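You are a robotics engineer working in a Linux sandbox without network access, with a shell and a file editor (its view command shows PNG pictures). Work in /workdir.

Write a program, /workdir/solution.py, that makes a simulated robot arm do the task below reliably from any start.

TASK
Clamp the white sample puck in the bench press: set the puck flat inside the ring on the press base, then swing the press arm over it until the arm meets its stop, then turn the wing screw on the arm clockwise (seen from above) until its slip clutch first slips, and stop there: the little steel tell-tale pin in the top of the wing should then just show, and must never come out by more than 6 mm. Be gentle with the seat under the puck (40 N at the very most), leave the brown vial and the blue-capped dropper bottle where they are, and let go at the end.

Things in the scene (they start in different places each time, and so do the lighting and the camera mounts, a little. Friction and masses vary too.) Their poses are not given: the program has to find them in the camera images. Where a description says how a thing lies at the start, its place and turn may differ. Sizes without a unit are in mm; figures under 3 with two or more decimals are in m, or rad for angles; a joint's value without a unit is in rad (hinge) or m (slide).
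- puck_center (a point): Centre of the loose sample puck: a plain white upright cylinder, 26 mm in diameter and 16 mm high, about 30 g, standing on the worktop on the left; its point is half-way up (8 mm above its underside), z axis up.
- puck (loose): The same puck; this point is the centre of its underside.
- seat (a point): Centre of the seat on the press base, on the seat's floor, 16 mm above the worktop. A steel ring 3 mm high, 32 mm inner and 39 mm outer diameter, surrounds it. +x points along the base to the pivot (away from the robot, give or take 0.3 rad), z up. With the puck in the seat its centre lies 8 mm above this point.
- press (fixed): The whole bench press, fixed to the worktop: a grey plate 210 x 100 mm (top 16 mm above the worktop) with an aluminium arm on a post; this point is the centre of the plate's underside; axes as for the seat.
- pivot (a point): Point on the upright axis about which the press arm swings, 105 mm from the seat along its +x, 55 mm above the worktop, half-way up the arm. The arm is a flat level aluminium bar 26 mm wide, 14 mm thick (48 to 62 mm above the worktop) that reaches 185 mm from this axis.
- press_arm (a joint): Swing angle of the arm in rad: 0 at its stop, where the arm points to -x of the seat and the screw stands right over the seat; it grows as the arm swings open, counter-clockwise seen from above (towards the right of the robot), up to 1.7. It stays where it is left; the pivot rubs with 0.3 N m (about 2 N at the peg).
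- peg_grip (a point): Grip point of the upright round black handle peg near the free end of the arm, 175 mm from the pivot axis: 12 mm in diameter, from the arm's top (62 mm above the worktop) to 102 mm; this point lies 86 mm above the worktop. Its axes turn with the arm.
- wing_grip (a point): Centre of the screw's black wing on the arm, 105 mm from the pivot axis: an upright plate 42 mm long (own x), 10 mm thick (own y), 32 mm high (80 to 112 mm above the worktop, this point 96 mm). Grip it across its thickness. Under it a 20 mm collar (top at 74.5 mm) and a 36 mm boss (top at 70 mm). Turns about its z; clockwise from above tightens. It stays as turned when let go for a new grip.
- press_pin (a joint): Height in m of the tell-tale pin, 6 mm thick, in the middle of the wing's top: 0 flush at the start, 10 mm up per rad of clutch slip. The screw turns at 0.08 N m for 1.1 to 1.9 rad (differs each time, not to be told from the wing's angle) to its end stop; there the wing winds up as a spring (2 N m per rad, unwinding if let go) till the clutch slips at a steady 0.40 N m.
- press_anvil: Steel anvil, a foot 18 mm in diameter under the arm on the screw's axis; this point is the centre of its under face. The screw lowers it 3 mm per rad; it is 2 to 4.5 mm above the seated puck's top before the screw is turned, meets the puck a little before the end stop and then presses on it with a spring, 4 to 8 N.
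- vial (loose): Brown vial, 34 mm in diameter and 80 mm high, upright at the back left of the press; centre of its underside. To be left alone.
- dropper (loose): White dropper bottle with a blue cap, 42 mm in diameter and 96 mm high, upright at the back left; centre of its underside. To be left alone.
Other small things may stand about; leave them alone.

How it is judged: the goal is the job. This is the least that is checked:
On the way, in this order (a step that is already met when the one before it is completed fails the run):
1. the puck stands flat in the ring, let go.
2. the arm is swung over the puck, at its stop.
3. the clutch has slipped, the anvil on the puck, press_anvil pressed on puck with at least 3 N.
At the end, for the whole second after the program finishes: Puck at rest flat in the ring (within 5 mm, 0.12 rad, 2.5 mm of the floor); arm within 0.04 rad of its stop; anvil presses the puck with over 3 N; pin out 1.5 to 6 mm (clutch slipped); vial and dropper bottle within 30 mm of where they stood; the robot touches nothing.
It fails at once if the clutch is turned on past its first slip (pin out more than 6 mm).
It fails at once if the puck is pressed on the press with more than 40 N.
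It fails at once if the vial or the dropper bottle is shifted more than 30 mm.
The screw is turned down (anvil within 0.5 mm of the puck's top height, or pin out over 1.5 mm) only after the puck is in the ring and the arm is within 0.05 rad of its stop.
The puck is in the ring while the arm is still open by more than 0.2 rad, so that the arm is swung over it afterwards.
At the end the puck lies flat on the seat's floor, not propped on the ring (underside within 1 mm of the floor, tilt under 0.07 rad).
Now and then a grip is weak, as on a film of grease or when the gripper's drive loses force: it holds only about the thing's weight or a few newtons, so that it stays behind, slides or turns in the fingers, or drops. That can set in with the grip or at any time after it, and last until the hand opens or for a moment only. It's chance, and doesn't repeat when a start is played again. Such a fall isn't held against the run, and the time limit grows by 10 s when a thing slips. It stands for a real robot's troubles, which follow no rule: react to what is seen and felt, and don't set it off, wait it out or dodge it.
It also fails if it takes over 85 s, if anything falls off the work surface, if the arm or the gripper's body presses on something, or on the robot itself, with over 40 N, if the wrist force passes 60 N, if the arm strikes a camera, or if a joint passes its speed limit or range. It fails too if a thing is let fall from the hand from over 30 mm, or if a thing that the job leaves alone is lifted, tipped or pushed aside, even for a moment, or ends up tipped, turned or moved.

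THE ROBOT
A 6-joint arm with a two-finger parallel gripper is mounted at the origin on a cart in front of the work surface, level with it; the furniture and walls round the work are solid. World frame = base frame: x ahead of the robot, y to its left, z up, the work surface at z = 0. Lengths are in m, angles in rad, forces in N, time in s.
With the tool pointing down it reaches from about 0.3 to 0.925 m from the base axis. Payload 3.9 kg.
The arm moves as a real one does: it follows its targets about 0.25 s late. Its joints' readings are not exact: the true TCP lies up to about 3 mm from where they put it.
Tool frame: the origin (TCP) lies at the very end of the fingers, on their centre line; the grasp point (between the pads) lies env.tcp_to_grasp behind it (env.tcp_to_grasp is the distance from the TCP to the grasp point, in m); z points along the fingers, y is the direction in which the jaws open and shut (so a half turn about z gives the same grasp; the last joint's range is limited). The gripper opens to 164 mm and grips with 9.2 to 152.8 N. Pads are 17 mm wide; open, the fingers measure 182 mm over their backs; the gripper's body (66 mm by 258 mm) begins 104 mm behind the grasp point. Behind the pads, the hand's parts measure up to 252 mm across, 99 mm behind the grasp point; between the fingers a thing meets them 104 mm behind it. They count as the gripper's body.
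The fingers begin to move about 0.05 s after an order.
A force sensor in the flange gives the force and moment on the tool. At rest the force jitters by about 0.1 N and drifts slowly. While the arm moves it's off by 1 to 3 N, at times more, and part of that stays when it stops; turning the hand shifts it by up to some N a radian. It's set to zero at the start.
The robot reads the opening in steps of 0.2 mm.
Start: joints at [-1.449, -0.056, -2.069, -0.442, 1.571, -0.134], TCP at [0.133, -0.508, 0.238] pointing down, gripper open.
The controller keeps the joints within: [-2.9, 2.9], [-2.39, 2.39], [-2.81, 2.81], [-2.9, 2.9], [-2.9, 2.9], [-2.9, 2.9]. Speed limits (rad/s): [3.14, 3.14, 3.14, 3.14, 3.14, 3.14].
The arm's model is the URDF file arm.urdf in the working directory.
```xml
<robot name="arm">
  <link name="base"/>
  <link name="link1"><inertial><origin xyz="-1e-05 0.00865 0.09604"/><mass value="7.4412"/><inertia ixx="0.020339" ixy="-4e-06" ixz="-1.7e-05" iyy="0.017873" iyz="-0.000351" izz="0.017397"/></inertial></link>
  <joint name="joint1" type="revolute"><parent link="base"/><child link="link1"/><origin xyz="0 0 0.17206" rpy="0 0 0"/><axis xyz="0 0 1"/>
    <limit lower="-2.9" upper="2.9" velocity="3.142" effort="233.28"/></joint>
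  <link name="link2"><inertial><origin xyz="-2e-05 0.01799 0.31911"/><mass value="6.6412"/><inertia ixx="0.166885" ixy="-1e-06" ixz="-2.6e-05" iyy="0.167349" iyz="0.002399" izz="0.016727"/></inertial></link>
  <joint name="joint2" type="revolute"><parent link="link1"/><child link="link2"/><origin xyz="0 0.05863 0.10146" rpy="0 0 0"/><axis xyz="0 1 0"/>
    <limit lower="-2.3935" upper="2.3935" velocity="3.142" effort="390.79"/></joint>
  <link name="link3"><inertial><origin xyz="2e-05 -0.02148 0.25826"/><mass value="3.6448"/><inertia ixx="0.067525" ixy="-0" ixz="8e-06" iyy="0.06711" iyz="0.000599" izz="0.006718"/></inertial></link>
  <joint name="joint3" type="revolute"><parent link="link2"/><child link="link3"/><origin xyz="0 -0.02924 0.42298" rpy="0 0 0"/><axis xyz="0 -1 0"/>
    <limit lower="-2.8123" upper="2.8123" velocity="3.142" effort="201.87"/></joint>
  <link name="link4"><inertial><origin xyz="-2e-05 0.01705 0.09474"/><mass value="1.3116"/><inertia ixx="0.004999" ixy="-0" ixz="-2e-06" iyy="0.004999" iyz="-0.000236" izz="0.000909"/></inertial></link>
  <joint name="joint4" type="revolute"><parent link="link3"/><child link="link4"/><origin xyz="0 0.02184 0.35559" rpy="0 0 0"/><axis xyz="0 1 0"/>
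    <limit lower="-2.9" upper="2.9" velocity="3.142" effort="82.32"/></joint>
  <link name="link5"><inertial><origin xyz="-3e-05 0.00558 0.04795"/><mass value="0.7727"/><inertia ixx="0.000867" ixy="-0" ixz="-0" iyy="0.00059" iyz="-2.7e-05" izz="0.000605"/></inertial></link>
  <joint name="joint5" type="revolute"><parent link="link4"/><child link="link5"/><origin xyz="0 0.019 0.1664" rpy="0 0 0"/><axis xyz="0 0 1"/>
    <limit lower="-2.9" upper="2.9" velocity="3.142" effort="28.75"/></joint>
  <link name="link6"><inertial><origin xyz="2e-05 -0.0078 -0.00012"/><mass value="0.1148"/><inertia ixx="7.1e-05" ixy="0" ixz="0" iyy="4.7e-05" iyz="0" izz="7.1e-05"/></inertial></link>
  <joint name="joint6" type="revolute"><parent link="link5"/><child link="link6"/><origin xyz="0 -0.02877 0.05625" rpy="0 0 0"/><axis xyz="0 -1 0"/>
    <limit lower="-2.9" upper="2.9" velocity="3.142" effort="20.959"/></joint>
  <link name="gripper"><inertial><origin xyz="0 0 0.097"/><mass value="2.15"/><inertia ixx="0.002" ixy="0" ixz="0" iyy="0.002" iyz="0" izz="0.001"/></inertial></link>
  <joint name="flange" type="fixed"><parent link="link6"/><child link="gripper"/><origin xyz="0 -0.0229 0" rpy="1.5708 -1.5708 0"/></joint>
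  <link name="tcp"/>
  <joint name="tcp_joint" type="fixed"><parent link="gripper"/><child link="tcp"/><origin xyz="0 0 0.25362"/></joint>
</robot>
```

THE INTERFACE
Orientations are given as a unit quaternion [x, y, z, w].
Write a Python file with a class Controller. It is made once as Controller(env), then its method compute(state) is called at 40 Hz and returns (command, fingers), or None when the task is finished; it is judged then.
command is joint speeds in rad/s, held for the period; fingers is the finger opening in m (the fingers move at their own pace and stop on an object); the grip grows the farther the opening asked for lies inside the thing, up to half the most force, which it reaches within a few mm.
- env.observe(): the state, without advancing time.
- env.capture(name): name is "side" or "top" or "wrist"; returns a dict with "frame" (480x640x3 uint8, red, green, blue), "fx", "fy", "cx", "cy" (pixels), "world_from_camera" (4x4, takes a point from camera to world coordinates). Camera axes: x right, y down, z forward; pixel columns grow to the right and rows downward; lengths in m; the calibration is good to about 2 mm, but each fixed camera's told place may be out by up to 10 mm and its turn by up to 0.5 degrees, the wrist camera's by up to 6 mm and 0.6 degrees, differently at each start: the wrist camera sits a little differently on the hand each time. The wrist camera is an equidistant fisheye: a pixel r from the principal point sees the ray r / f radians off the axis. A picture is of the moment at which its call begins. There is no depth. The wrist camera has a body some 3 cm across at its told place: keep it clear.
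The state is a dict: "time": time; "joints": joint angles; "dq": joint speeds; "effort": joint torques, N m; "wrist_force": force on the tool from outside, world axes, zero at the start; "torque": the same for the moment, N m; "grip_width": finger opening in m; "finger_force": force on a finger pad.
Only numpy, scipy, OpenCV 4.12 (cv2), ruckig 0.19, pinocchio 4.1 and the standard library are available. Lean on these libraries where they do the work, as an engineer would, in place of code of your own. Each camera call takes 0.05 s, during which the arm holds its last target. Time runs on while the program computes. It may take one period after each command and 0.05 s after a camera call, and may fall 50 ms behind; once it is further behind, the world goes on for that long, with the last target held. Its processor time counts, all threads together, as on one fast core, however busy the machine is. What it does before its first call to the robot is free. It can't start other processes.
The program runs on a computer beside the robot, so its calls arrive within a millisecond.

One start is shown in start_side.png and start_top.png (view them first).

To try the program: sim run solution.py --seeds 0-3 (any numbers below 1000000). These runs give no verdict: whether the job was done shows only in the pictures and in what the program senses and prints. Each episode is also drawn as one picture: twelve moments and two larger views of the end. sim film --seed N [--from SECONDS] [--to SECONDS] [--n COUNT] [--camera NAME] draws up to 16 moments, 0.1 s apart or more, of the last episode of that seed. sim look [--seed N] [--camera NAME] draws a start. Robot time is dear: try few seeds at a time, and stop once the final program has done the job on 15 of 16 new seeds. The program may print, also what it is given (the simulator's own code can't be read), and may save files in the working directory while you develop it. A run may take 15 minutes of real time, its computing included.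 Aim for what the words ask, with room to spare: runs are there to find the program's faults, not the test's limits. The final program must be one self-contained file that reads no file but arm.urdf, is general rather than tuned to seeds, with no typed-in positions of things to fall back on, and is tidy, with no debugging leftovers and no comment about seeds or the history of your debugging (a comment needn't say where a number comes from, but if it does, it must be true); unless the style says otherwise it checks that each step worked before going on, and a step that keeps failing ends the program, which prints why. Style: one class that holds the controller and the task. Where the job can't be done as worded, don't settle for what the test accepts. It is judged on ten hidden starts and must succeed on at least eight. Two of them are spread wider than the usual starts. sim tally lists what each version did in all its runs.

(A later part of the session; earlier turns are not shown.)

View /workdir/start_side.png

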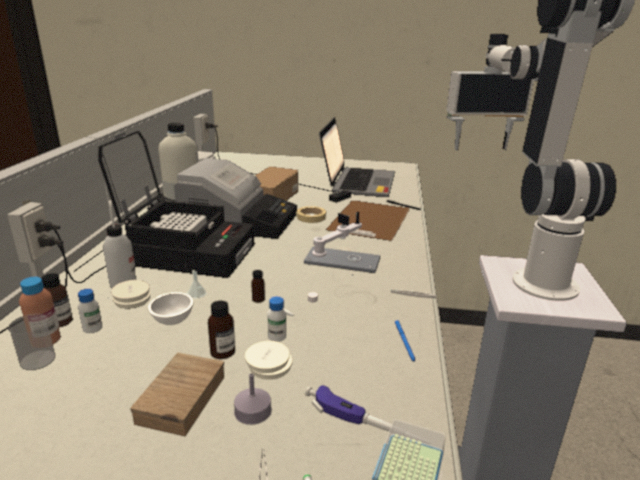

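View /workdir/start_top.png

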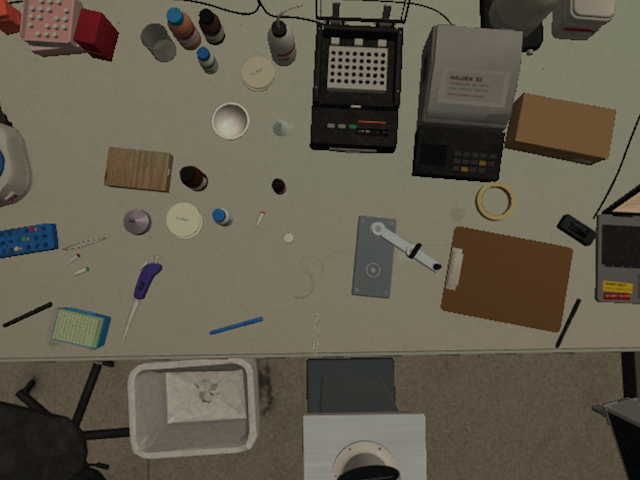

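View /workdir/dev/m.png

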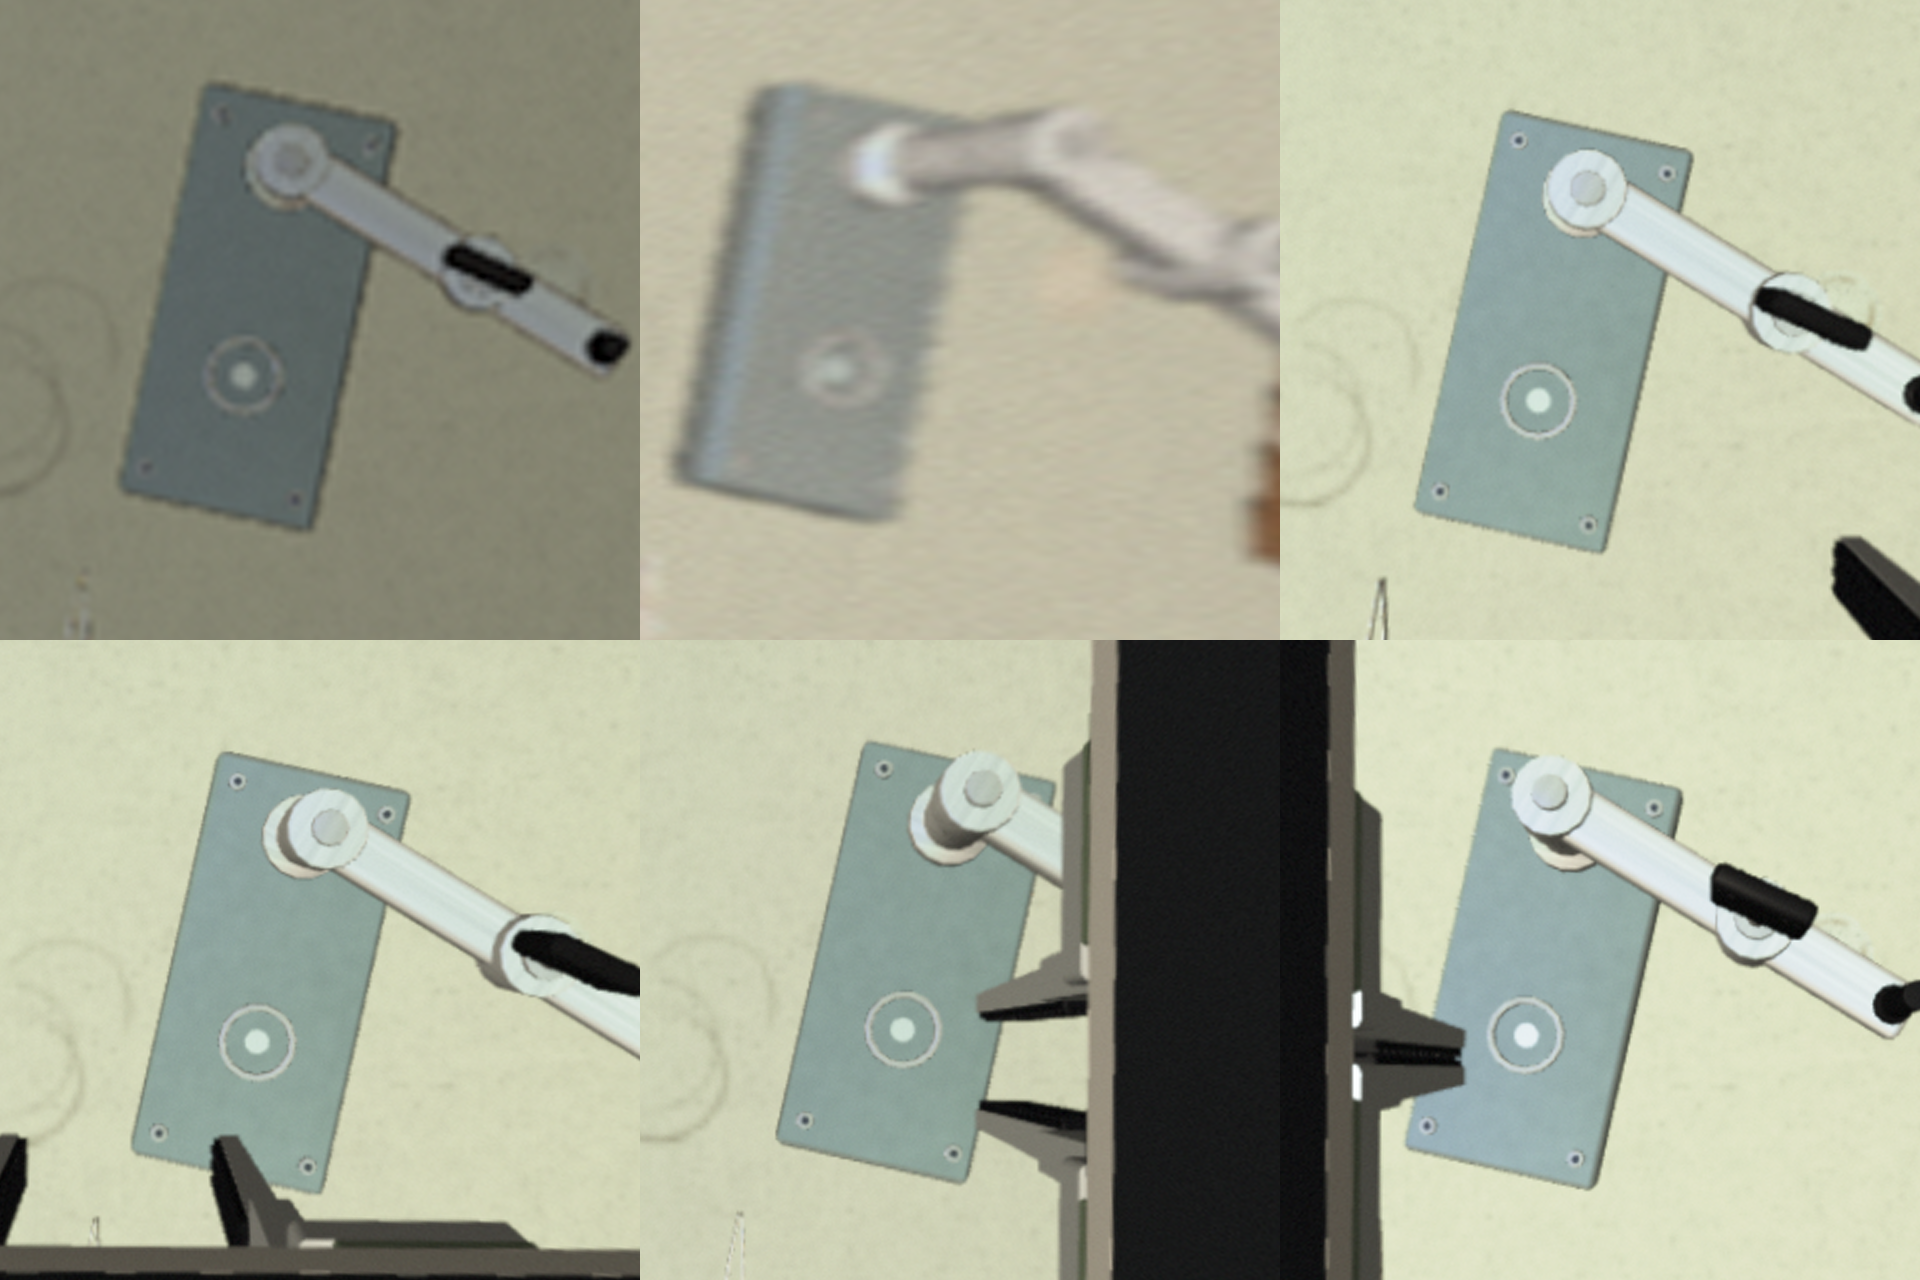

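```bash
cd /workdir; cat > dev/c.py <<'E'
exec(open('dev/b.py').read().split('ims=')[0])
from scipy.optimize import least_squares
from scipy.spatial.transform import Rotation as Ro
V=views[3:]
guess=[[(1538-1280,401),(1518-1280,140),(1667-1280,173),(1440-1280,491),(1588-1280,525),(1587-1280,187)],
[(257,402),(237,141),(386,174),(159,493),(308,527),(330,187)],
[(902-640,390),(884-640,128),None,(805-640,481),(953-640,513),(983-640,149)],
[(1525-1280,395),None,(1654-1280,167),(1427-1280,486),(1575-1280,519),(1549-1280,151)]]
obs=[]
for i,v in enumerate(V):
    im=cv2.cvtColor(rect(v,(.55,0),.016,.16,.0005).copy(),cv2.COLOR_BGR2GRAY).astype(float)
    for j,g in enumerate(guess[i][:5]):
        if g is None:continue
        u,w=map(float,g)
        for it in range(10):
            Y,X=np.mgrid[:640,:640];r=np.hypot(X-u,Y-w)
            if j==0:m=r<20;W=np.clip(im-im[(r>18)&(r<24)].mean(),0,None)*m
            else:m=r<6;W=np.clip(im[(r>6)&(r<8)].mean()-25-im,0,None)*m
            u,w=(W*X).sum()/W.sum(),(W*Y).sum()/W.sum()
        obs.append((i,j,proj(v,np.array([.55+.16-w*.0005,.16-u*.0005,.016]))))
def res(p,free):
    D=np.eye(4);D[:3,:3]=Ro.from_rotvec(p[:3]).as_matrix();D[:3,3]=p[3:6]
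    L=np.array([[0,0,p[10]],[.125,.038,0],[.125,-.038,0],[-.055,.038,0],[-.055,-.038,0.]])
    L[1:,2]+=p[11];L[1:,0]+=p[12]
    P=Ro.from_rotvec([p[14],p[15],p[9]]).apply(L)+p[6:9];r=[]
    for i,j,uv in obs:
        v=dict(V[i]);v['world_from_camera']=v['world_from_camera']@D;v['fx']*=1+p[13];v['fy']=v['fx'];r+=list((proj(v,P[j])-uv)/.2)
    return np.r_[r,p[:3]/.006,p[3:6]/.003,(p[8]-.016)/.002,p[10:]/np.array([1e-5,.003,.003,.005,.003,.003])/free]
for free in (1,1e-3):
    s=least_squares(res,np.r_[np.zeros(6),.51,.03,.016,-.2,np.zeros(6)],args=(free,),x_scale=1e-3);print(s.x*1000,'rms px',s.fun[:2*len(obs)].std()*.2)
    print(np.sqrt(np.diag(np.linalg.inv(s.jac.T@s.jac)))*1000)
z=[cv2.resize(V[3]['frame'][20:180,180:340,::-1],None,fx=5,fy=5,interpolation=cv2.INTER_CUBIC),cv2.resize(V[0]['frame'][120:280,380:540,::-1],None,fx=5,fy=5,interpolation=cv2.INTER_CUBIC)]
cv2.imwrite('dev/m.png',(255*(np.hstack(z)/255)**.6).astype('u1'))
E
python3 dev/c.py
```

View /workdir/dev/m.png

```text
[  -0.8878   -6.2428   -8.2659    0.9148   -4.3523   -1.5119  513.9821   33.0434   15.7991 -213.2114   -0.        2.0633    0.0319   -2.1374   -1.9263    0.9862] rms px 0.07659753535404262
[1.8445 1.7786 1.7267 0.6891 0.7962 1.9915 0.1093 0.0671 1.7369 1.8477 0.01   0.5135 0.1281 4.0936 2.5754 2.1769]
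[  -0.0523   -6.5788   -8.4944    1.0606   -4.3218   -0.7803  513.9902   33.0483   16.1095 -213.1302   -0.        0.0001   -0.0001   -0.       -0.        0.    ] rms px 0.16355591087402643
[1.7728 1.7637 1.7129 0.6839 0.7776 1.6277 0.0685 0.0641 1.6656 1.8261 0.     0.003  0.003  0.005  0.003  0.003 ]
```

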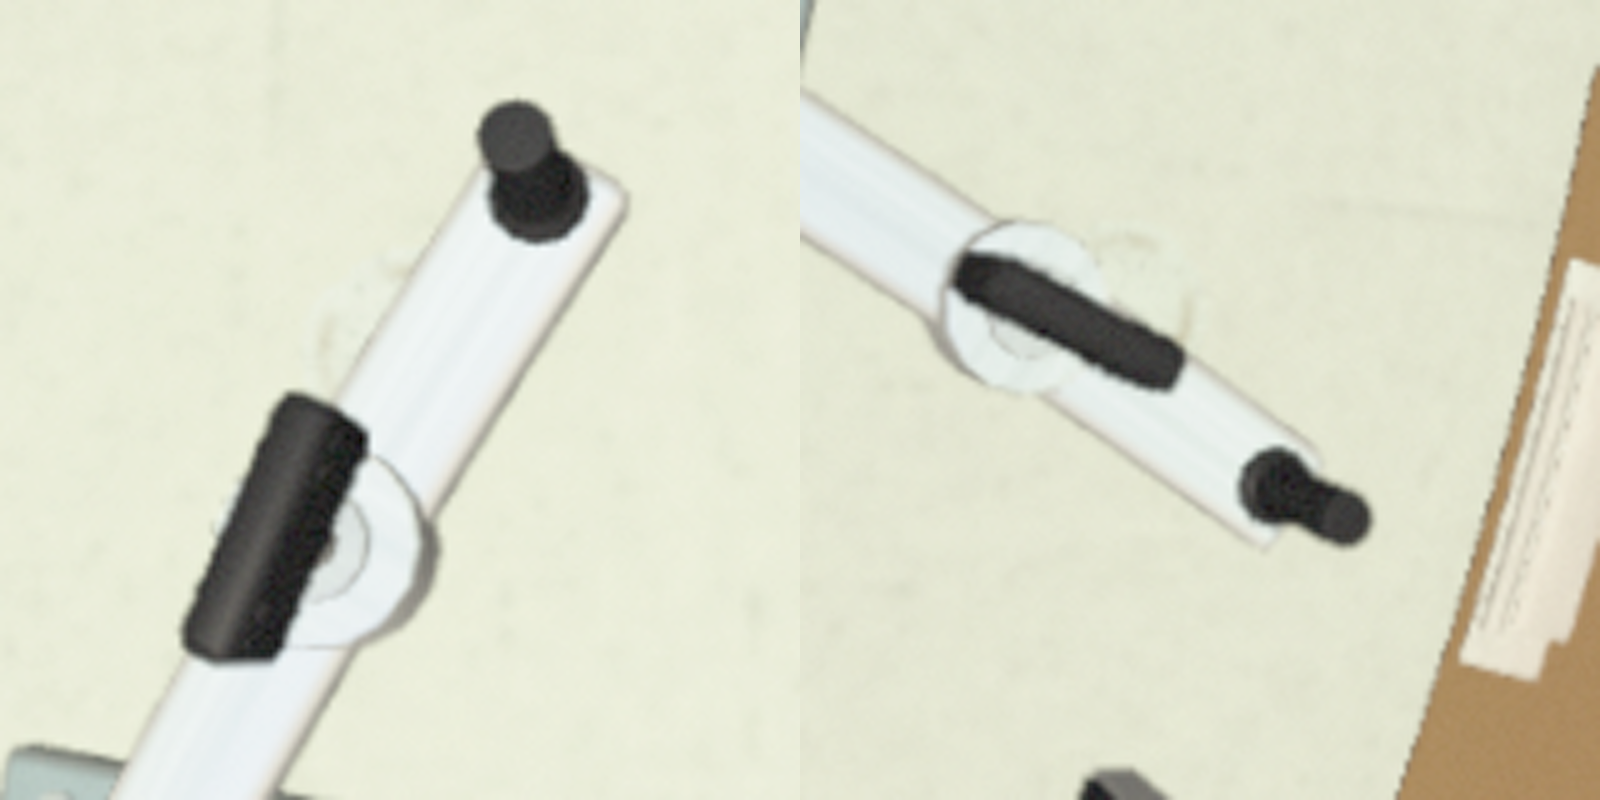

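```bash
cd /workdir; cat > solution.py <<'E'
"""Clamp the sample puck in the bench press.

The top camera gives rough places. The wrist camera, calibrated on the press plate, gives exact
ones and checks each step. Contacts are found with the wrist's force sensor. The task is written
as generators that yield one joint-speed command per period. A hand pose is (x, y, z, yaw) of the
TCP with the fingers pointing down.
"""
import itertools

import cv2
import numpy as np
import pinocchio as pin
from ruckig import InputParameter, Ruckig, Synchronization, Trajectory
from scipy.ndimage import map_coordinates
from scipy.optimize import least_squares
from scipy.spatial.transform import Rotation

DT = 0.025
ATTEMPTS = 4

# The press, in the seat's frame (m). The plate's centre and its marks were measured in pictures.
PLATE_TOP = 0.016
PLATE_HALF = np.array([0.105, 0.050])
PLATE_CENTRE = np.array([0.035, 0.0, 0.0])
SEAT_DOT_RADIUS = 0.006
RING_RADII = (0.016, 0.0195)
MARKS = np.array([[0.0, 0.0, 0.0],  # the dot in the seat, then the four corner screws
                  [0.125, 0.038, 0.002], [0.125, -0.038, 0.002],
                  [-0.055, 0.038, 0.002], [-0.055, -0.038, 0.002]])
PIVOT_REACH = 0.105
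PEG_REACH = 0.175
# Sizes, and heights above the worktop (m).
PUCK_RADIUS, PUCK_HEIGHT = 0.013, 0.016
ARM_TOP = 0.062
PEG_RADIUS, PEG_TOP = 0.006, 0.102
WING_HALF, WING_MIDDLE, WING_TOP = np.array([0.021, 0.005, 0.016]), 0.096, 0.112
# The screw.
RUN_TORQUE, SLIP_TORQUE = 0.08, 0.40  # N m
WING_SPRING = 2.0  # N m per rad
WANTED_SLIP = 0.32  # rad, which is 3.2 mm of pin

# The hand.
CLEAR_Z = 0.135  # TCP height that clears the press and the bottles
PUCK_GRIP_Z = 0.007  # TCP above the puck's underside, so that the fingers clear the ring
CARRY_Z = 0.029  # the puck's underside while it is carried
PEG_GRIP_Z, WING_GRIP_Z = 0.078, 0.086
WRIST_RANGE = 2.85
MAX_JOINT_SPEED = 2.6


class Controller:
    def __init__(self, env):
        self.env = env
        self.model = pin.buildModelFromUrdf("arm.urdf")
        self.data = self.model.createData()
        self.tcp = self.model.getFrameId("tcp")
        self.state = env.observe()
        self.target = np.array(self.state["joints"])  # the integral of the speeds commanded
        self.pose = self.hand_pose()  # the hand pose commanded
        self.home = self.pose.copy()
        self.fingers = self.state["grip_width"]
        self.mount = np.eye(4)  # the wrist camera's true frame in its told frame
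        self.camera_offset = None  # the wrist camera's place in the tool frame
        self.seat = self.press_yaw = None
        self.arm_angle = self.wing_yaw = None
        self.slip = 0.0  # how far the clutch has slipped
        self.task = self.run()

    def compute(self, state):
        self.state = state
        try:
            speeds = next(self.task, None)
        except RuntimeError as reason:
            print(f"Stopped: {reason}")
            return None
        return None if speeds is None else (speeds, self.fingers)

    # ------------------------------------------------------------------ the task

    def run(self):
        top = self.capture("top")
        self.find_press_roughly(top)
        candidates = self.puck_candidates(top)
        yield from self.survey_press()
        yield from self.seat_puck(candidates)
        yield from self.close_arm()
        yield from self.tighten_screw()
        print("Done: the puck is clamped.")

    def survey_press(self):
        """Look at the plate with the hand turned three ways; fit the press and the camera mount."""
        self.fingers = 0.06
        yield from self.move([*self.pose[:2], self.pose[2], self.pose[3]])
        sightings = []
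        for turn, height in ((-np.pi / 2, 0.16), (0.0, 0.20), (np.pi / 2, CLEAR_Z)):
            view = yield from self.look_at(self.on_press(PLATE_CENTRE), self.press_yaw + turn,
                                           height, ahead=0.02)
            sightings += self.sight_marks(view)
            error = self.fit_press(sightings)
            if turn == 0.0:
                self.find_arm(view)
        if error > 1.0:
            raise RuntimeError(f"the views of the press disagree by {error:.1f} pixels")

    def seat_puck(self, candidates):
        puck = yield from self.search_puck(candidates)
        for _ in range(ATTEMPTS):
            if (yield from self.pick_puck(puck)):
                yield from self.place_puck()
            last_held = self.hand_pose()[:2]
            yield from self.let_go(0.045)
            puck = yield from self.search_puck([last_held])
            # A puck can only rest on the ring if it is more than 3 mm off centre.
            if np.linalg.norm(puck[:2] - self.seat[:2]) < 0.0025:
                return
            print("The puck is not in the ring; trying again.")
        raise RuntimeError("could not set the puck in the ring")

    def search_puck(self, places):
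        """Return the centre of the puck's underside; fall back on the top camera if it is lost."""
        for last_resort in (False, True):
            if last_resort:
                yield from self.move(self.home)
                yield from self.settle()
                places = self.puck_candidates(self.capture("top"))
            for place in places:
                for _ in range(2):
                    view = yield from self.look_at(place, self.press_yaw + np.pi / 2)
                    puck = self.find_puck(view, place)
                    if puck is None:
                        break
                    if np.linalg.norm(puck[:2] - place[:2]) < 0.03:
                        return puck
                    place = puck
        raise RuntimeError("cannot find the puck standing flat")

    def pick_puck(self, puck):
        """Grip with the jaws along the plate, which keeps the hand away from the press."""
        grip = np.array([*puck[:2], puck[2] + PUCK_GRIP_Z, self.press_yaw + np.pi / 2])
        if not (yield from self.grasp(grip, puck[2] + PUCK_HEIGHT, 2 * PUCK_RADIUS, 0.003)):
            return False
        yield from self.move([*grip[:2], CARRY_Z + PUCK_GRIP_Z, grip[3]], speed=0.06)
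        yield from self.settle(0.05)
        return not self.puck_lost()

    def puck_lost(self):
        return self.state["grip_width"] < 2 * PUCK_RADIUS - 0.002

    def place_puck(self):
        """Carry the puck low to the seat and lower it until it is felt to touch."""
        above = np.array([*self.seat[:2], *self.pose[2:]])
        if not (yield from self.move(above, speed=0.2, until=self.puck_lost)):
            return
        yield from self.settle()
        touched = yield from self.force_guard(2.0)
        floor = [*above[:2], PLATE_TOP + PUCK_GRIP_Z - 0.003, above[3]]
        yield from self.move(floor, speed=0.005, until=lambda: touched() or self.puck_lost())

    def close_arm(self):
        for _ in range(ATTEMPTS):
            if (yield from self.grasp(self.peg_pose(self.arm_angle), PEG_TOP, 2 * PEG_RADIUS, 0.001)):
                yield from self.swing_arm()
            yield from self.let_go(0.035)
            yield from self.look_at_arm()
            if abs(self.arm_angle) < 0.02:
                return
            print("The arm is not at its stop; trying again.")
        raise RuntimeError("could not swing the arm to its stop")

    def peg_pose(self, angle):
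        """The grip on the peg, with the jaws closing along its path."""
        return np.array([*self.on_arm(angle, PEG_REACH, 0.0)[:2], PEG_GRIP_Z, self.press_yaw + angle])

    def swing_arm(self):
        """Swing almost to the stop, then creep on until the stop is felt."""
        near = min(self.arm_angle, 0.025)
        blocked = yield from self.force_guard(25.0)
        arc = self.profile([self.arm_angle], [near], [0.45], [1.0])
        if not (yield from self.follow((self.peg_pose(a) for a, in arc), blocked)):
            return
        yield from self.settle()
        at_stop = yield from self.force_guard(5.0)
        arc = self.profile([near], [-0.04], [0.025], [1.0])
        yield from self.follow((self.peg_pose(a) for a, in arc), at_stop)

    def tighten_screw(self):
        for _ in range(ATTEMPTS):
            if (yield from self.grasp(self.wing_pose(), WING_TOP, 2 * WING_HALF[1], 0.006)):
                yield from self.turn_wing()
            yield from self.let_go(0.035)
            yield from self.look_at_arm()
            if self.slip > WANTED_SLIP - 0.1:
                return
            print("The clutch has not slipped far enough; gripping again.")
        raise RuntimeError("could not turn the screw until the clutch slips")

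    def wing_pose(self):
        """Of the two grips on the wing, the one that leaves the wrist room for the whole turn."""
        centre = self.on_arm(self.arm_angle, PIVOT_REACH, 0.0)
        base_yaw = self.solve_joints([*centre[:2], WING_GRIP_Z, self.pose[3]])[0]
        best = base_yaw + 1.15
        yaw = best + (self.wing_yaw - best + np.pi / 2) % np.pi - np.pi / 2
        return np.array([*centre[:2], WING_GRIP_Z, yaw])

    def turn_wing(self):
        """Turn clockwise until the clutch has slipped by WANTED_SLIP, or the grip gives way.

        The wing's spring is half wound at the middle torque; from that angle on, the angle at
        which the clutch starts to slip is known, so the hand can stop in time despite its lag.
        """
        zero = (yield from self.mean_reading("torque"))[2]
        width = self.state["grip_width"]
        middle = (RUN_TORQUE + SLIP_TORQUE) / 2
        wind_up = (SLIP_TORQUE - RUN_TORQUE) / WING_SPRING
        slip_before, slip_yaw, torque, speed = self.slip, None, 0.0, 0.0
        while True:
            yaw = self.hand_pose()[3]
            torque += 0.5 * (self.state["torque"][2] - zero - torque)
            if self.state["grip_width"] > width + 0.0012 or torque > 2 * SLIP_TORQUE:
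                self.halt()
                break
            if torque < middle:
                slip_yaw = None
            elif slip_yaw is None:
                slip_yaw = yaw - wind_up / 2
            left = WRIST_RANGE - self.target[5]
            if slip_yaw is not None:
                left = min(left, self.pose[3] - slip_yaw + WANTED_SLIP - slip_before)
                if torque > SLIP_TORQUE - 0.08:
                    self.slip = max(self.slip, slip_before + slip_yaw - yaw)
            if left < 1e-3 and yaw - self.pose[3] < 0.01:
                break
            speed = min(speed + 2.0 * DT, 0.45, max(left, 0.0) / (4 * DT))
            yield self.step(self.pose - [0, 0, 0, speed * DT])
        yield from self.settle()
        wound = (yield from self.mean_reading("torque"))[2] - zero
        yield from self.move(self.pose + [0, 0, 0, np.clip(wound / WING_SPRING, 0.0, 0.2)])
        yield from self.settle()

    def look_at_arm(self):
        """Measure arm and wing from above, with the hand on the side away from the pivot."""
        between = self.on_arm(self.arm_angle_at_hand(), 0.13, 0.0)
        view = yield from self.look_at(between, self.pose[3], 0.15)
        self.find_arm(view)

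    def arm_angle_at_hand(self):
        away = self.pose[:2] - self.on_arm(0.0, 0.0, 0.0)[:2]
        return np.arctan2(-away[1], -away[0]) - self.press_yaw

    # ------------------------------------------------------------------ handling

    def grasp(self, grip, top, width, squeeze):
        """Come down over a thing whose top is at `top` and close on it; tell whether it is held."""
        self.fingers = width + 0.022
        yield from self.move([*grip[:2], CLEAR_Z, grip[3]])
        yield from self.settle(0.1)
        yield from self.move([*grip[:2], top + 0.006, grip[3]], speed=0.25)
        yield from self.settle(0.03)
        bumped = yield from self.force_guard(6.0)
        if not (yield from self.move(grip, speed=0.025, until=bumped)):
            return False
        yield from self.settle()
        yield from self.move_fingers(width - squeeze)
        return abs(self.state["grip_width"] - width) < 0.002 and self.state["finger_force"] > 1.0

    def let_go(self, opening):
        yield from self.settle(0.05)
        yield from self.move_fingers(opening)
        yield from self.move([*self.pose[:2], CLEAR_Z, self.pose[3]], speed=0.25)
        yield from self.settle(0.15)

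    def move_fingers(self, opening):
        self.fingers = opening
        widths = []
        while len(widths) < 8 or (np.ptp(widths[-5:]) > 0.0003 and len(widths) < 80):
            widths.append(self.state["grip_width"])
            yield self.step(self.pose)

    def look_at(self, point, yaw, height=CLEAR_Z, ahead=0.0):
        """Take a wrist picture with the camera over `point`, or `ahead` of it in tool x."""
        if self.camera_offset is None:
            camera = self.capture("wrist")["world_from_camera"][:3, 3]
            self.camera_offset = self.tool_frame(self.state["joints"]).actInv(camera)
        back = (self.camera_offset[0] - ahead) * np.array([np.cos(yaw), np.sin(yaw)])
        yield from self.move([*(point[:2] - back), height, yaw])
        yield from self.settle()
        return self.capture("wrist")

    def mean_reading(self, key):
        readings = []
        for _ in range(6):
            readings.append(self.state[key])
            yield self.step(self.pose)
        return np.mean(readings, axis=0)

    def force_guard(self, limit):
        """Take the present wrist force as zero; return a test for its changing by `limit`."""
        zero = yield from self.mean_reading("wrist_force")
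        return lambda: np.linalg.norm(self.state["wrist_force"] - zero) > limit

    # ------------------------------------------------------------------ motion

    def tool_frame(self, joints):
        pin.framesForwardKinematics(self.model, self.data, np.asarray(joints))
        return self.data.oMf[self.tcp].copy()

    def hand_pose(self):
        joints = self.state["joints"]
        return np.array([*self.tool_frame(joints).translation, joints[0] - joints[5]])

    def solve_joints(self, pose):
        goal = pin.SE3(pin.rpy.rpyToMatrix(np.pi, 0.0, pose[3]), np.array(pose[:3]))
        joints = self.target.copy()
        for _ in range(20):
            error = pin.log6(self.tool_frame(joints).actInv(goal)).vector
            if np.abs(error).max() < 1e-6:
                if np.all(np.abs(joints) < self.model.upperPositionLimit - 0.01):
                    return joints
                break
            jacobian = pin.computeFrameJacobian(self.model, self.data, joints, self.tcp)
            joints += np.linalg.solve(jacobian, error)
        raise RuntimeError(f"the hand cannot reach {np.round(pose, 3)}")

    def step(self, pose):
        """The joint speeds that bring the target to `pose` in one period."""
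        self.pose = np.array(pose, dtype=float)
        speeds = (self.solve_joints(self.pose) - self.target) / DT
        speeds /= max(1.0, np.abs(speeds).max() / MAX_JOINT_SPEED)
        self.target += speeds * DT
        return speeds

    def halt(self):
        """Bring the target back to where the lagging hand is."""
        self.pose = self.hand_pose()

    @staticmethod
    def profile(start, goal, speeds, accelerations):
        """The points, one per period, of a straight jerk-limited move from rest to rest."""
        order = InputParameter(len(start))
        order.current_position, order.target_position = list(start), list(goal)
        order.max_velocity, order.max_acceleration = speeds, accelerations
        order.max_jerk = [8 * a for a in accelerations]
        order.synchronization = Synchronization.Phase
        path = Trajectory(len(start))
        Ruckig(len(start)).calculate(order, path)
        return [path.at_time(min(t, path.duration))[0]
                for t in np.arange(DT, path.duration + DT, DT)]

    def follow(self, poses, until=None):
        """Run through the poses; return False if `until` ended the move early."""
        for pose in poses:
            if until is not None and until():
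                self.halt()
                return False
            yield self.step(pose)
        return True

    def move(self, goal, speed=0.4, until=None):
        path = self.profile(self.pose, goal, [speed] * 3 + [1.8], [1.0] * 3 + [5.0])
        return (yield from self.follow(path, until))

    def settle(self, joint_speed=0.01):
        """Wait until the arm has caught up with its target."""
        for count in range(80):
            if count >= 4 and np.abs(self.state["dq"]).max() < joint_speed:
                return
            yield self.step(self.pose)

    # ------------------------------------------------------------------ geometry

    def on_press(self, points):
        """Points of the seat's frame in the world."""
        return self.seat + Rotation.from_euler("z", self.press_yaw).apply(points)

    def on_arm(self, angle, reach, height):
        """The point of the arm's centre plane `reach` from the pivot and `height` over the worktop."""
        return self.on_press([PIVOT_REACH - reach * np.cos(angle), -reach * np.sin(angle),
                              height - PLATE_TOP])

    def over_plate(self, point, margin=0.0):
        offset = np.append(point[:2] - self.on_press(PLATE_CENTRE)[:2], 0.0)
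        local = Rotation.from_euler("z", -self.press_yaw).apply(offset)
        return np.all(np.abs(local[:2]) < PLATE_HALF + margin)

    # ------------------------------------------------------------------ image tools

    def capture(self, name):
        view = dict(self.env.capture(name), fisheye=name == "wrist")
        view["image"] = view["frame"].astype(np.float32)
        return view

    def project(self, view, points):
        camera = view["world_from_camera"] @ (self.mount if view["fisheye"] else np.eye(4))
        local = (np.asarray(points) - camera[:3, 3]) @ camera[:3, :3]
        if view["fisheye"]:
            radius = np.hypot(local[..., 0], local[..., 1]) + 1e-12
            scale = np.arctan2(radius, local[..., 2]) / radius
        else:
            scale = 1.0 / local[..., 2]
        return local[..., :2] * scale[..., None] * [view["fx"], view["fy"]] + [view["cx"], view["cy"]]

    @staticmethod
    def grid(half, pitch):
        """Square grid of (x, y, 0) offsets."""
        ticks = pitch * np.arange(-round(half / pitch), round(half / pitch) + 1)
        x, y = np.meshgrid(ticks, ticks, indexing="ij")
        return np.dstack([x, y, np.zeros_like(x)])

    def sample(self, view, points):
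        """The colours seen at a two-dimensional array of world points."""
        pixels = self.project(view, points).astype(np.float32)
        return cv2.remap(view["image"], pixels, None, cv2.INTER_LINEAR,
                         borderMode=cv2.BORDER_REPLICATE)

    @staticmethod
    def correlate(image, template):
        """Normalised correlation of the template centred on each pixel; zero near the border."""
        score = cv2.matchTemplate(np.float32(image), np.float32(template), cv2.TM_CCOEFF_NORMED)
        return np.pad(score, len(template) // 2)

    @staticmethod
    def peak(score, points):
        """The best score and its point, interpolated between the grid's nodes."""
        inner = score[1:-1, 1:-1]
        i, j = np.add(np.unravel_index(inner.argmax(), inner.shape), 1)
        point = points[i, j].copy()
        for (before, at, after), pitch in ((score[i - 1:i + 2, j], points[i + 1, j] - points[i, j]),
                                           (score[i, j - 1:j + 2], points[i, j + 1] - points[i, j])):
            point += pitch * np.clip(0.5 * (after - before) / (2 * at - before - after + 1e-9), -1, 1)
        return score[i, j], point

    def band(self, half, pitch, inner, outer):
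        """Template of a soft-edged annulus."""
        radius = np.linalg.norm(self.grid(half, pitch), axis=2)
        return np.clip(np.minimum(radius - inner, outer - radius) / (2 * pitch) + 0.5, 0, 1)

    # ------------------------------------------------------------------ finding the press

    def find_press_roughly(self, top):
        """The plate is a rectangle darker and bluer than the worktop within the arm's reach."""
        pitch = 0.004
        points = self.grid(0.48, pitch) + [0.55, 0.0, PLATE_TOP]
        colours = np.log(self.sample(top, points) + 10.0)
        darkness, blueness = -colours[..., 0], colours[..., 2] - colours[..., 0]
        offsets = self.grid(0.13, pitch)
        best = 0.0
        for yaw in np.arange(-0.7, 0.71, 0.035):
            local = np.abs(offsets @ Rotation.from_euler("z", yaw).as_matrix())[..., :2]
            depth = (PLATE_HALF - local).min(axis=2)
            template = np.clip(depth / pitch + 0.5, 0, 1)
            score, centre = self.peak(self.correlate(blueness, template)
                                      + self.correlate(darkness, template), points)
            if score > best:
                best, self.press_yaw = score, yaw
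                self.seat = centre - Rotation.from_euler("z", yaw).apply(PLATE_CENTRE)
        if best < 0.9:
            raise RuntimeError("cannot find the press")

    def sight_marks(self, view):
        """Find the seat and the visible corner screws; return (view, mark, pixel) for each."""
        pitch = 0.0005
        points = self.seat + self.grid(0.06, pitch)
        template = self.band(0.023, pitch, *RING_RADII) + self.band(0.023, pitch, -1, SEAT_DOT_RADIUS)
        score, seat = self.peak(self.correlate(self.sample(view, points).mean(axis=2), template), points)
        if score < 0.5:
            raise RuntimeError("cannot see the seat")
        points = seat + self.grid(0.012, pitch)
        template = self.band(0.010, pitch, -1, SEAT_DOT_RADIUS)
        _, seat = self.peak(self.correlate(self.sample(view, points).mean(axis=2), template), points)
        sightings = [(view, MARKS[0], self.project(view, seat))]
        template = self.band(0.006, pitch, 0.002, 0.0045) - self.band(0.006, pitch, -1, 0.002)
        for mark in MARKS[1:]:
            points = self.on_press(mark) - self.seat + seat + self.grid(0.016, pitch)
            score, screw = self.peak(self.correlate(self.sample(view, points).mean(axis=2), template),
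                                     points)
            if score > 0.7:
                sightings.append((view, mark, self.project(view, screw)))
        if len(sightings) < 3:
            raise RuntimeError("cannot see the screws of the press plate")
        return sightings

    def fit_press(self, sightings):
        """Adjust the press's pose and the camera mount to the sightings; return the pixel error."""
        spread = np.array([0.006] * 3 + [0.003] * 3 + [0.0015])

        def residuals(x):
            self.mount = pin.SE3(pin.exp3(x[:3]), x[3:6]).homogeneous
            self.seat, self.press_yaw = np.array([x[7], x[8], PLATE_TOP + x[6]]), x[9]
            misses = [self.project(view, self.on_press(mark)) - pixel for view, mark, pixel in sightings]
            return np.concatenate([np.ravel(misses) / 0.2, x[:7] / spread])

        start = np.array([0.0] * 7 + [*self.seat[:2], self.press_yaw])
        fit = least_squares(residuals, start, x_scale=0.001, loss="soft_l1", f_scale=2.0)
        return 0.2 * np.median(np.abs(residuals(fit.x)[:-7]))

    def find_arm(self, view):
        """Measure the arm's angle and the wing's yaw from the outlines of the black wing and peg."""
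        angles = np.arange(-0.1, 1.8, 0.02)
        spots = [(PIVOT_REACH, WING_MIDDLE), (PEG_REACH, 0.085), (0.05, ARM_TOP), (0.07, ARM_TOP)]
        grey = self.sample(view, [[self.on_arm(a, *spot) for spot in spots] for a in angles]).max(axis=2)
        contrast = grey[:, 2:].min(axis=1) - grey[:, :2].max(axis=1)
        angle = angles[np.convolve(contrast, np.ones(3), "same").argmax()]

        turns = np.linspace(0, 2 * np.pi, 24, endpoint=False)
        directions = np.array([np.cos(turns), np.sin(turns)])
        outline = self.black_outline(view, self.on_arm(angle, PIVOT_REACH, WING_MIDDLE))
        extents = (outline @ directions).max(axis=0)
        corners = np.array(list(itertools.product((-1, 1), repeat=3)))

        def residuals(x):
            angle, yaw, reach, shrink = x
            box = Rotation.from_euler("z", yaw).apply(corners * (WING_HALF - shrink))
            pixels = self.project(view, self.on_arm(angle, reach, WING_MIDDLE) + box)
            return (pixels @ directions).max(axis=0) - extents

        fit = min((least_squares(residuals, [angle, yaw, PIVOT_REACH, 0.0], x_scale=[1, 10, 0.1, 0.1])
                   for yaw in (0.0, np.pi / 3, -np.pi / 3)), key=lambda fit: fit.cost)
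        self.debug = fit
        if np.std(fit.fun) > 1.5 or abs(fit.x[2] - PIVOT_REACH) > 0.003:
            raise RuntimeError("cannot make out the wing")
        self.arm_angle, self.wing_yaw = fit.x[:2]

    def black_outline(self, view, point):
        """The outline, in pixels, of the black blob that lies at or next to a world point."""
        zoom, half = 3, 55
        centre = self.project(view, point)
        patch = cv2.getRectSubPix(view["image"].max(axis=2), (2 * half + 1,) * 2, tuple(centre))
        patch = cv2.resize(patch, None, fx=zoom, fy=zoom, interpolation=cv2.INTER_LINEAR)
        black = np.uint8(patch < 0.42 * np.percentile(patch, 90))
        black = cv2.morphologyEx(black, cv2.MORPH_OPEN,
                                 cv2.getStructuringElement(cv2.MORPH_ELLIPSE, (5 * zoom,) * 2))
        contours, _ = cv2.findContours(black, cv2.RETR_EXTERNAL, cv2.CHAIN_APPROX_NONE)
        if not contours:
            raise RuntimeError("cannot see the wing")
        middle = (len(patch) - 1) / 2
        blob = max(contours, key=lambda c: cv2.pointPolygonTest(c, (middle, middle), True))
        return centre + (blob[:, 0] - middle) / zoom

    # ------------------------------------------------------------------ finding the puck

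    def disc_score(self, view, points, pitch):
        """For each point, the share of a puck-sized circle round it that is an edge, bright inside."""
        blue = np.log(self.sample(view, points)[..., 2] + 10.0)
        blue = cv2.GaussianBlur(blue, None, 1.0)
        slopes = np.array(np.gradient(blue))
        slopes /= np.hypot(np.linalg.norm(slopes, axis=0), 0.015)
        offsets = self.grid(PUCK_RADIUS + 2 * pitch, pitch)
        radius = np.linalg.norm(offsets, axis=2) + 1e-9
        rim = np.clip(1.5 - np.abs(radius - PUCK_RADIUS) / pitch, 0, 1)
        rim /= rim.sum()
        return sum(cv2.filter2D(slopes[k], -1, -rim * offsets[..., k] / radius) for k in range(2))

    def puck_candidates(self, top):
        """Up to three places within reach where the top camera sees a white disc, best first."""
        pitch = 0.002
        points = self.grid(0.45, pitch) + [0.55, 0.1, PUCK_HEIGHT]
        score = self.disc_score(top, points, pitch)
        score[np.abs(np.linalg.norm(points, axis=2) - 0.55) > 0.25] = 0.0
        places = []
        while len(places) < 3:
            value, place = self.peak(score, points)
            if value < 0.5:
                break
            score[np.linalg.norm(points - place, axis=2) < 2 * PUCK_RADIUS] = 0.0
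            places.append(place)
        return places

    def find_puck(self, view, near):
        """The centre of the underside of a puck standing on the worktop or the plate, or None."""
        best, puck = 0.6, None
        for floor in (0.0, PLATE_TOP):
            top = self.seat[2] - PLATE_TOP + floor + PUCK_HEIGHT
            points = self.grid(0.12, 0.001) + [*near[:2], top]
            score, centre = self.peak(self.disc_score(view, points, 0.001), points)
            if score > best and self.over_plate(centre) == (floor > 0):
                best, puck = score, np.array([*self.fit_rim(view, centre), floor])
        return puck

    def fit_rim(self, view, centre):
        """Refine the centre of the puck's top face from the edge found along rays."""
        turns = np.linspace(0, 2 * np.pi, 48, endpoint=False)
        rays = np.column_stack([np.cos(turns), np.sin(turns), np.zeros_like(turns)])
        radii = PUCK_RADIUS + np.linspace(-0.003, 0.003, 31)
        blue = self.sample(view, centre + rays[:, None] * radii[:, None])[..., 2]
        fall = np.clip(-np.gradient(blue, axis=1), 0, None) ** 2 + 1e-6
        edge = fall @ radii / fall.sum(axis=1)
        fit = least_squares(lambda x: rays[:, :2] @ x[:2] + x[2] - edge, [0.0, 0.0, PUCK_RADIUS],
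                            loss="soft_l1", f_scale=0.0003, x_scale=0.001)
        return centre[:2] + fit.x[:2]
E
cat > dev/off.py <<'E'
import sys;sys.path.insert(0,'.')
import pickle,glob,numpy as np,cv2,time
np.set_printoptions(precision=4,suppress=True,linewidth=200)
import solution as S
log,views=pickle.load(open(glob.glob('dev/p2_*')[0],'rb'))
class Env:
    def observe(s):return log[0]
def mk(v,fr=None):
    v=dict(v,fisheye=v['name']=='wrist');v['image']=(v['frame'] if fr is None else fr).astype('f4');return v
c=S.Controller(Env())
if __name__=='__main__':
  for s in list(range(12))+[None]:
    top=mk(views[0],None if s is None else cv2.imread(f'dev/looktop_{s}.png')[...,::-1])
    t=time.time();c.find_press_roughly(top);t1=time.time();p=c.puck_candidates(top);print(s,c.seat,c.press_yaw.round(2),np.array(p)[:,:2].ravel(),'%.2f %.2f'%(t1-t,time.time()-t1))
  si=[]
  for v in views[3:]:
    v=mk(v);t=time.time();n=c.sight_marks(v);si+=n;print(len(n),c.fit_press(si),c.seat,c.press_yaw,c.mount[:3,3],time.time()-t)
  for v in views[3:]:
    v=mk(v);t=time.time()
    try:c.find_arm(v)
    except Exception as e:print(e)
    print(c.debug.x,c.debug.fun.std(),time.time()-t);t=time.time();print(c.find_puck(v,p[0]),time.time()-t)
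E
python3 dev/off.py
```

```text
0 [0.526  0.0344 0.016 ] -0.28 [ 0.5824  0.3227  0.1164  0.3012  0.605  -0.1363] 0.25 0.22
1 [0.585 0.149 0.016] 0.18 [ 0.5378  0.2658  0.1421  0.3073  0.5794 -0.2458] 0.24 0.12
2 [0.5222 0.0391 0.016 ] -0.21 [0.5411 0.2353 0.7031 0.3771 0.1886 0.2602] 0.19 0.14
3 [0.5103 0.0362 0.016 ] 0.0 [0.4466 0.4127 0.1376 0.2905 0.1967 0.2585] 0.19 0.12
4 [0.4715 0.0368 0.016 ] -0.21 [0.4556 0.4626 0.1593 0.2745 0.6951 0.393 ] 0.21 0.16
5 [ 0.5956 -0.0564  0.016 ] -0.14 [0.5088 0.3511 0.1758 0.2691 0.2219 0.4224] 0.22 0.12
6 [ 0.5609 -0.0403  0.016 ] -0.14 [ 0.5844  0.3328  0.1998  0.2801  0.5596 -0.2447] 0.20 0.15
7 [0.5549 0.0985 0.016 ] -0.17 [0.4607 0.2429 0.2006 0.2966 0.137  0.3264] 0.17 0.11
8 [0.4288 0.0449 0.016 ] 0.11 [0.4447 0.1557 0.7031 0.3766 0.1673 0.2747] 0.21 0.17
9 [0.5397 0.0349 0.016 ] 0.07 [0.4797 0.2155 0.1826 0.2611 0.7128 0.3215] 0.21 0.12
10 [ 0.4834 -0.0827  0.016 ] -0.17 [ 0.5154  0.3413  0.4909 -0.211   0.1305  0.3135] 0.26 0.17
11 [ 0.5761 -0.0513  0.016 ] -0.28 [0.4548 0.3111 0.6862 0.3578 0.1549 0.2772] 0.21 0.12
None [0.5222 0.0391 0.016 ] -0.21 [0.5411 0.2353 0.7031 0.3771 0.1886 0.2602] 0.19 0.15
5 0.03889850403183459 [0.5101 0.0319 0.0157] -0.2204486444667402 [ 0.      0.0002 -0.001 ] 0.13115334510803223
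5 0.043610556252701826 [0.5097 0.0342 0.0158] -0.21225018483117028 [ 0.      0.0002 -0.0009] 0.12902498245239258
4 0.05077165961502317 [0.514  0.033  0.0157] -0.21094436994280402 [ 0.0006 -0.0033 -0.0019] 0.24436044692993164
4 0.05122809402236328 [0.514  0.0331 0.0158] -0.21267762020693814 [ 0.0008 -0.0043 -0.0019] 0.2740049362182617
[1.2414 1.1615 0.1043 0.0014] 0.45284382993149885 0.10432624816894531
[0.5333 0.2278 0.    ] 0.08880281448364258
[ 1.2385 -2.0013  0.1045  0.0016] 0.49128199871622946 0.10928726196289062
[0.5332 0.2281 0.    ] 0.08116722106933594
cannot make out the wing
[ 0.8709 -0.0008  0.1156 -0.0182] 5.679963783622116 0.20361852645874023
[0.5328 0.2278 0.    ] 0.09469962120056152
[1.2353 1.1573 0.1047 0.0014] 0.4754568788722324 0.10237383842468262
None 0.06510424613952637
```

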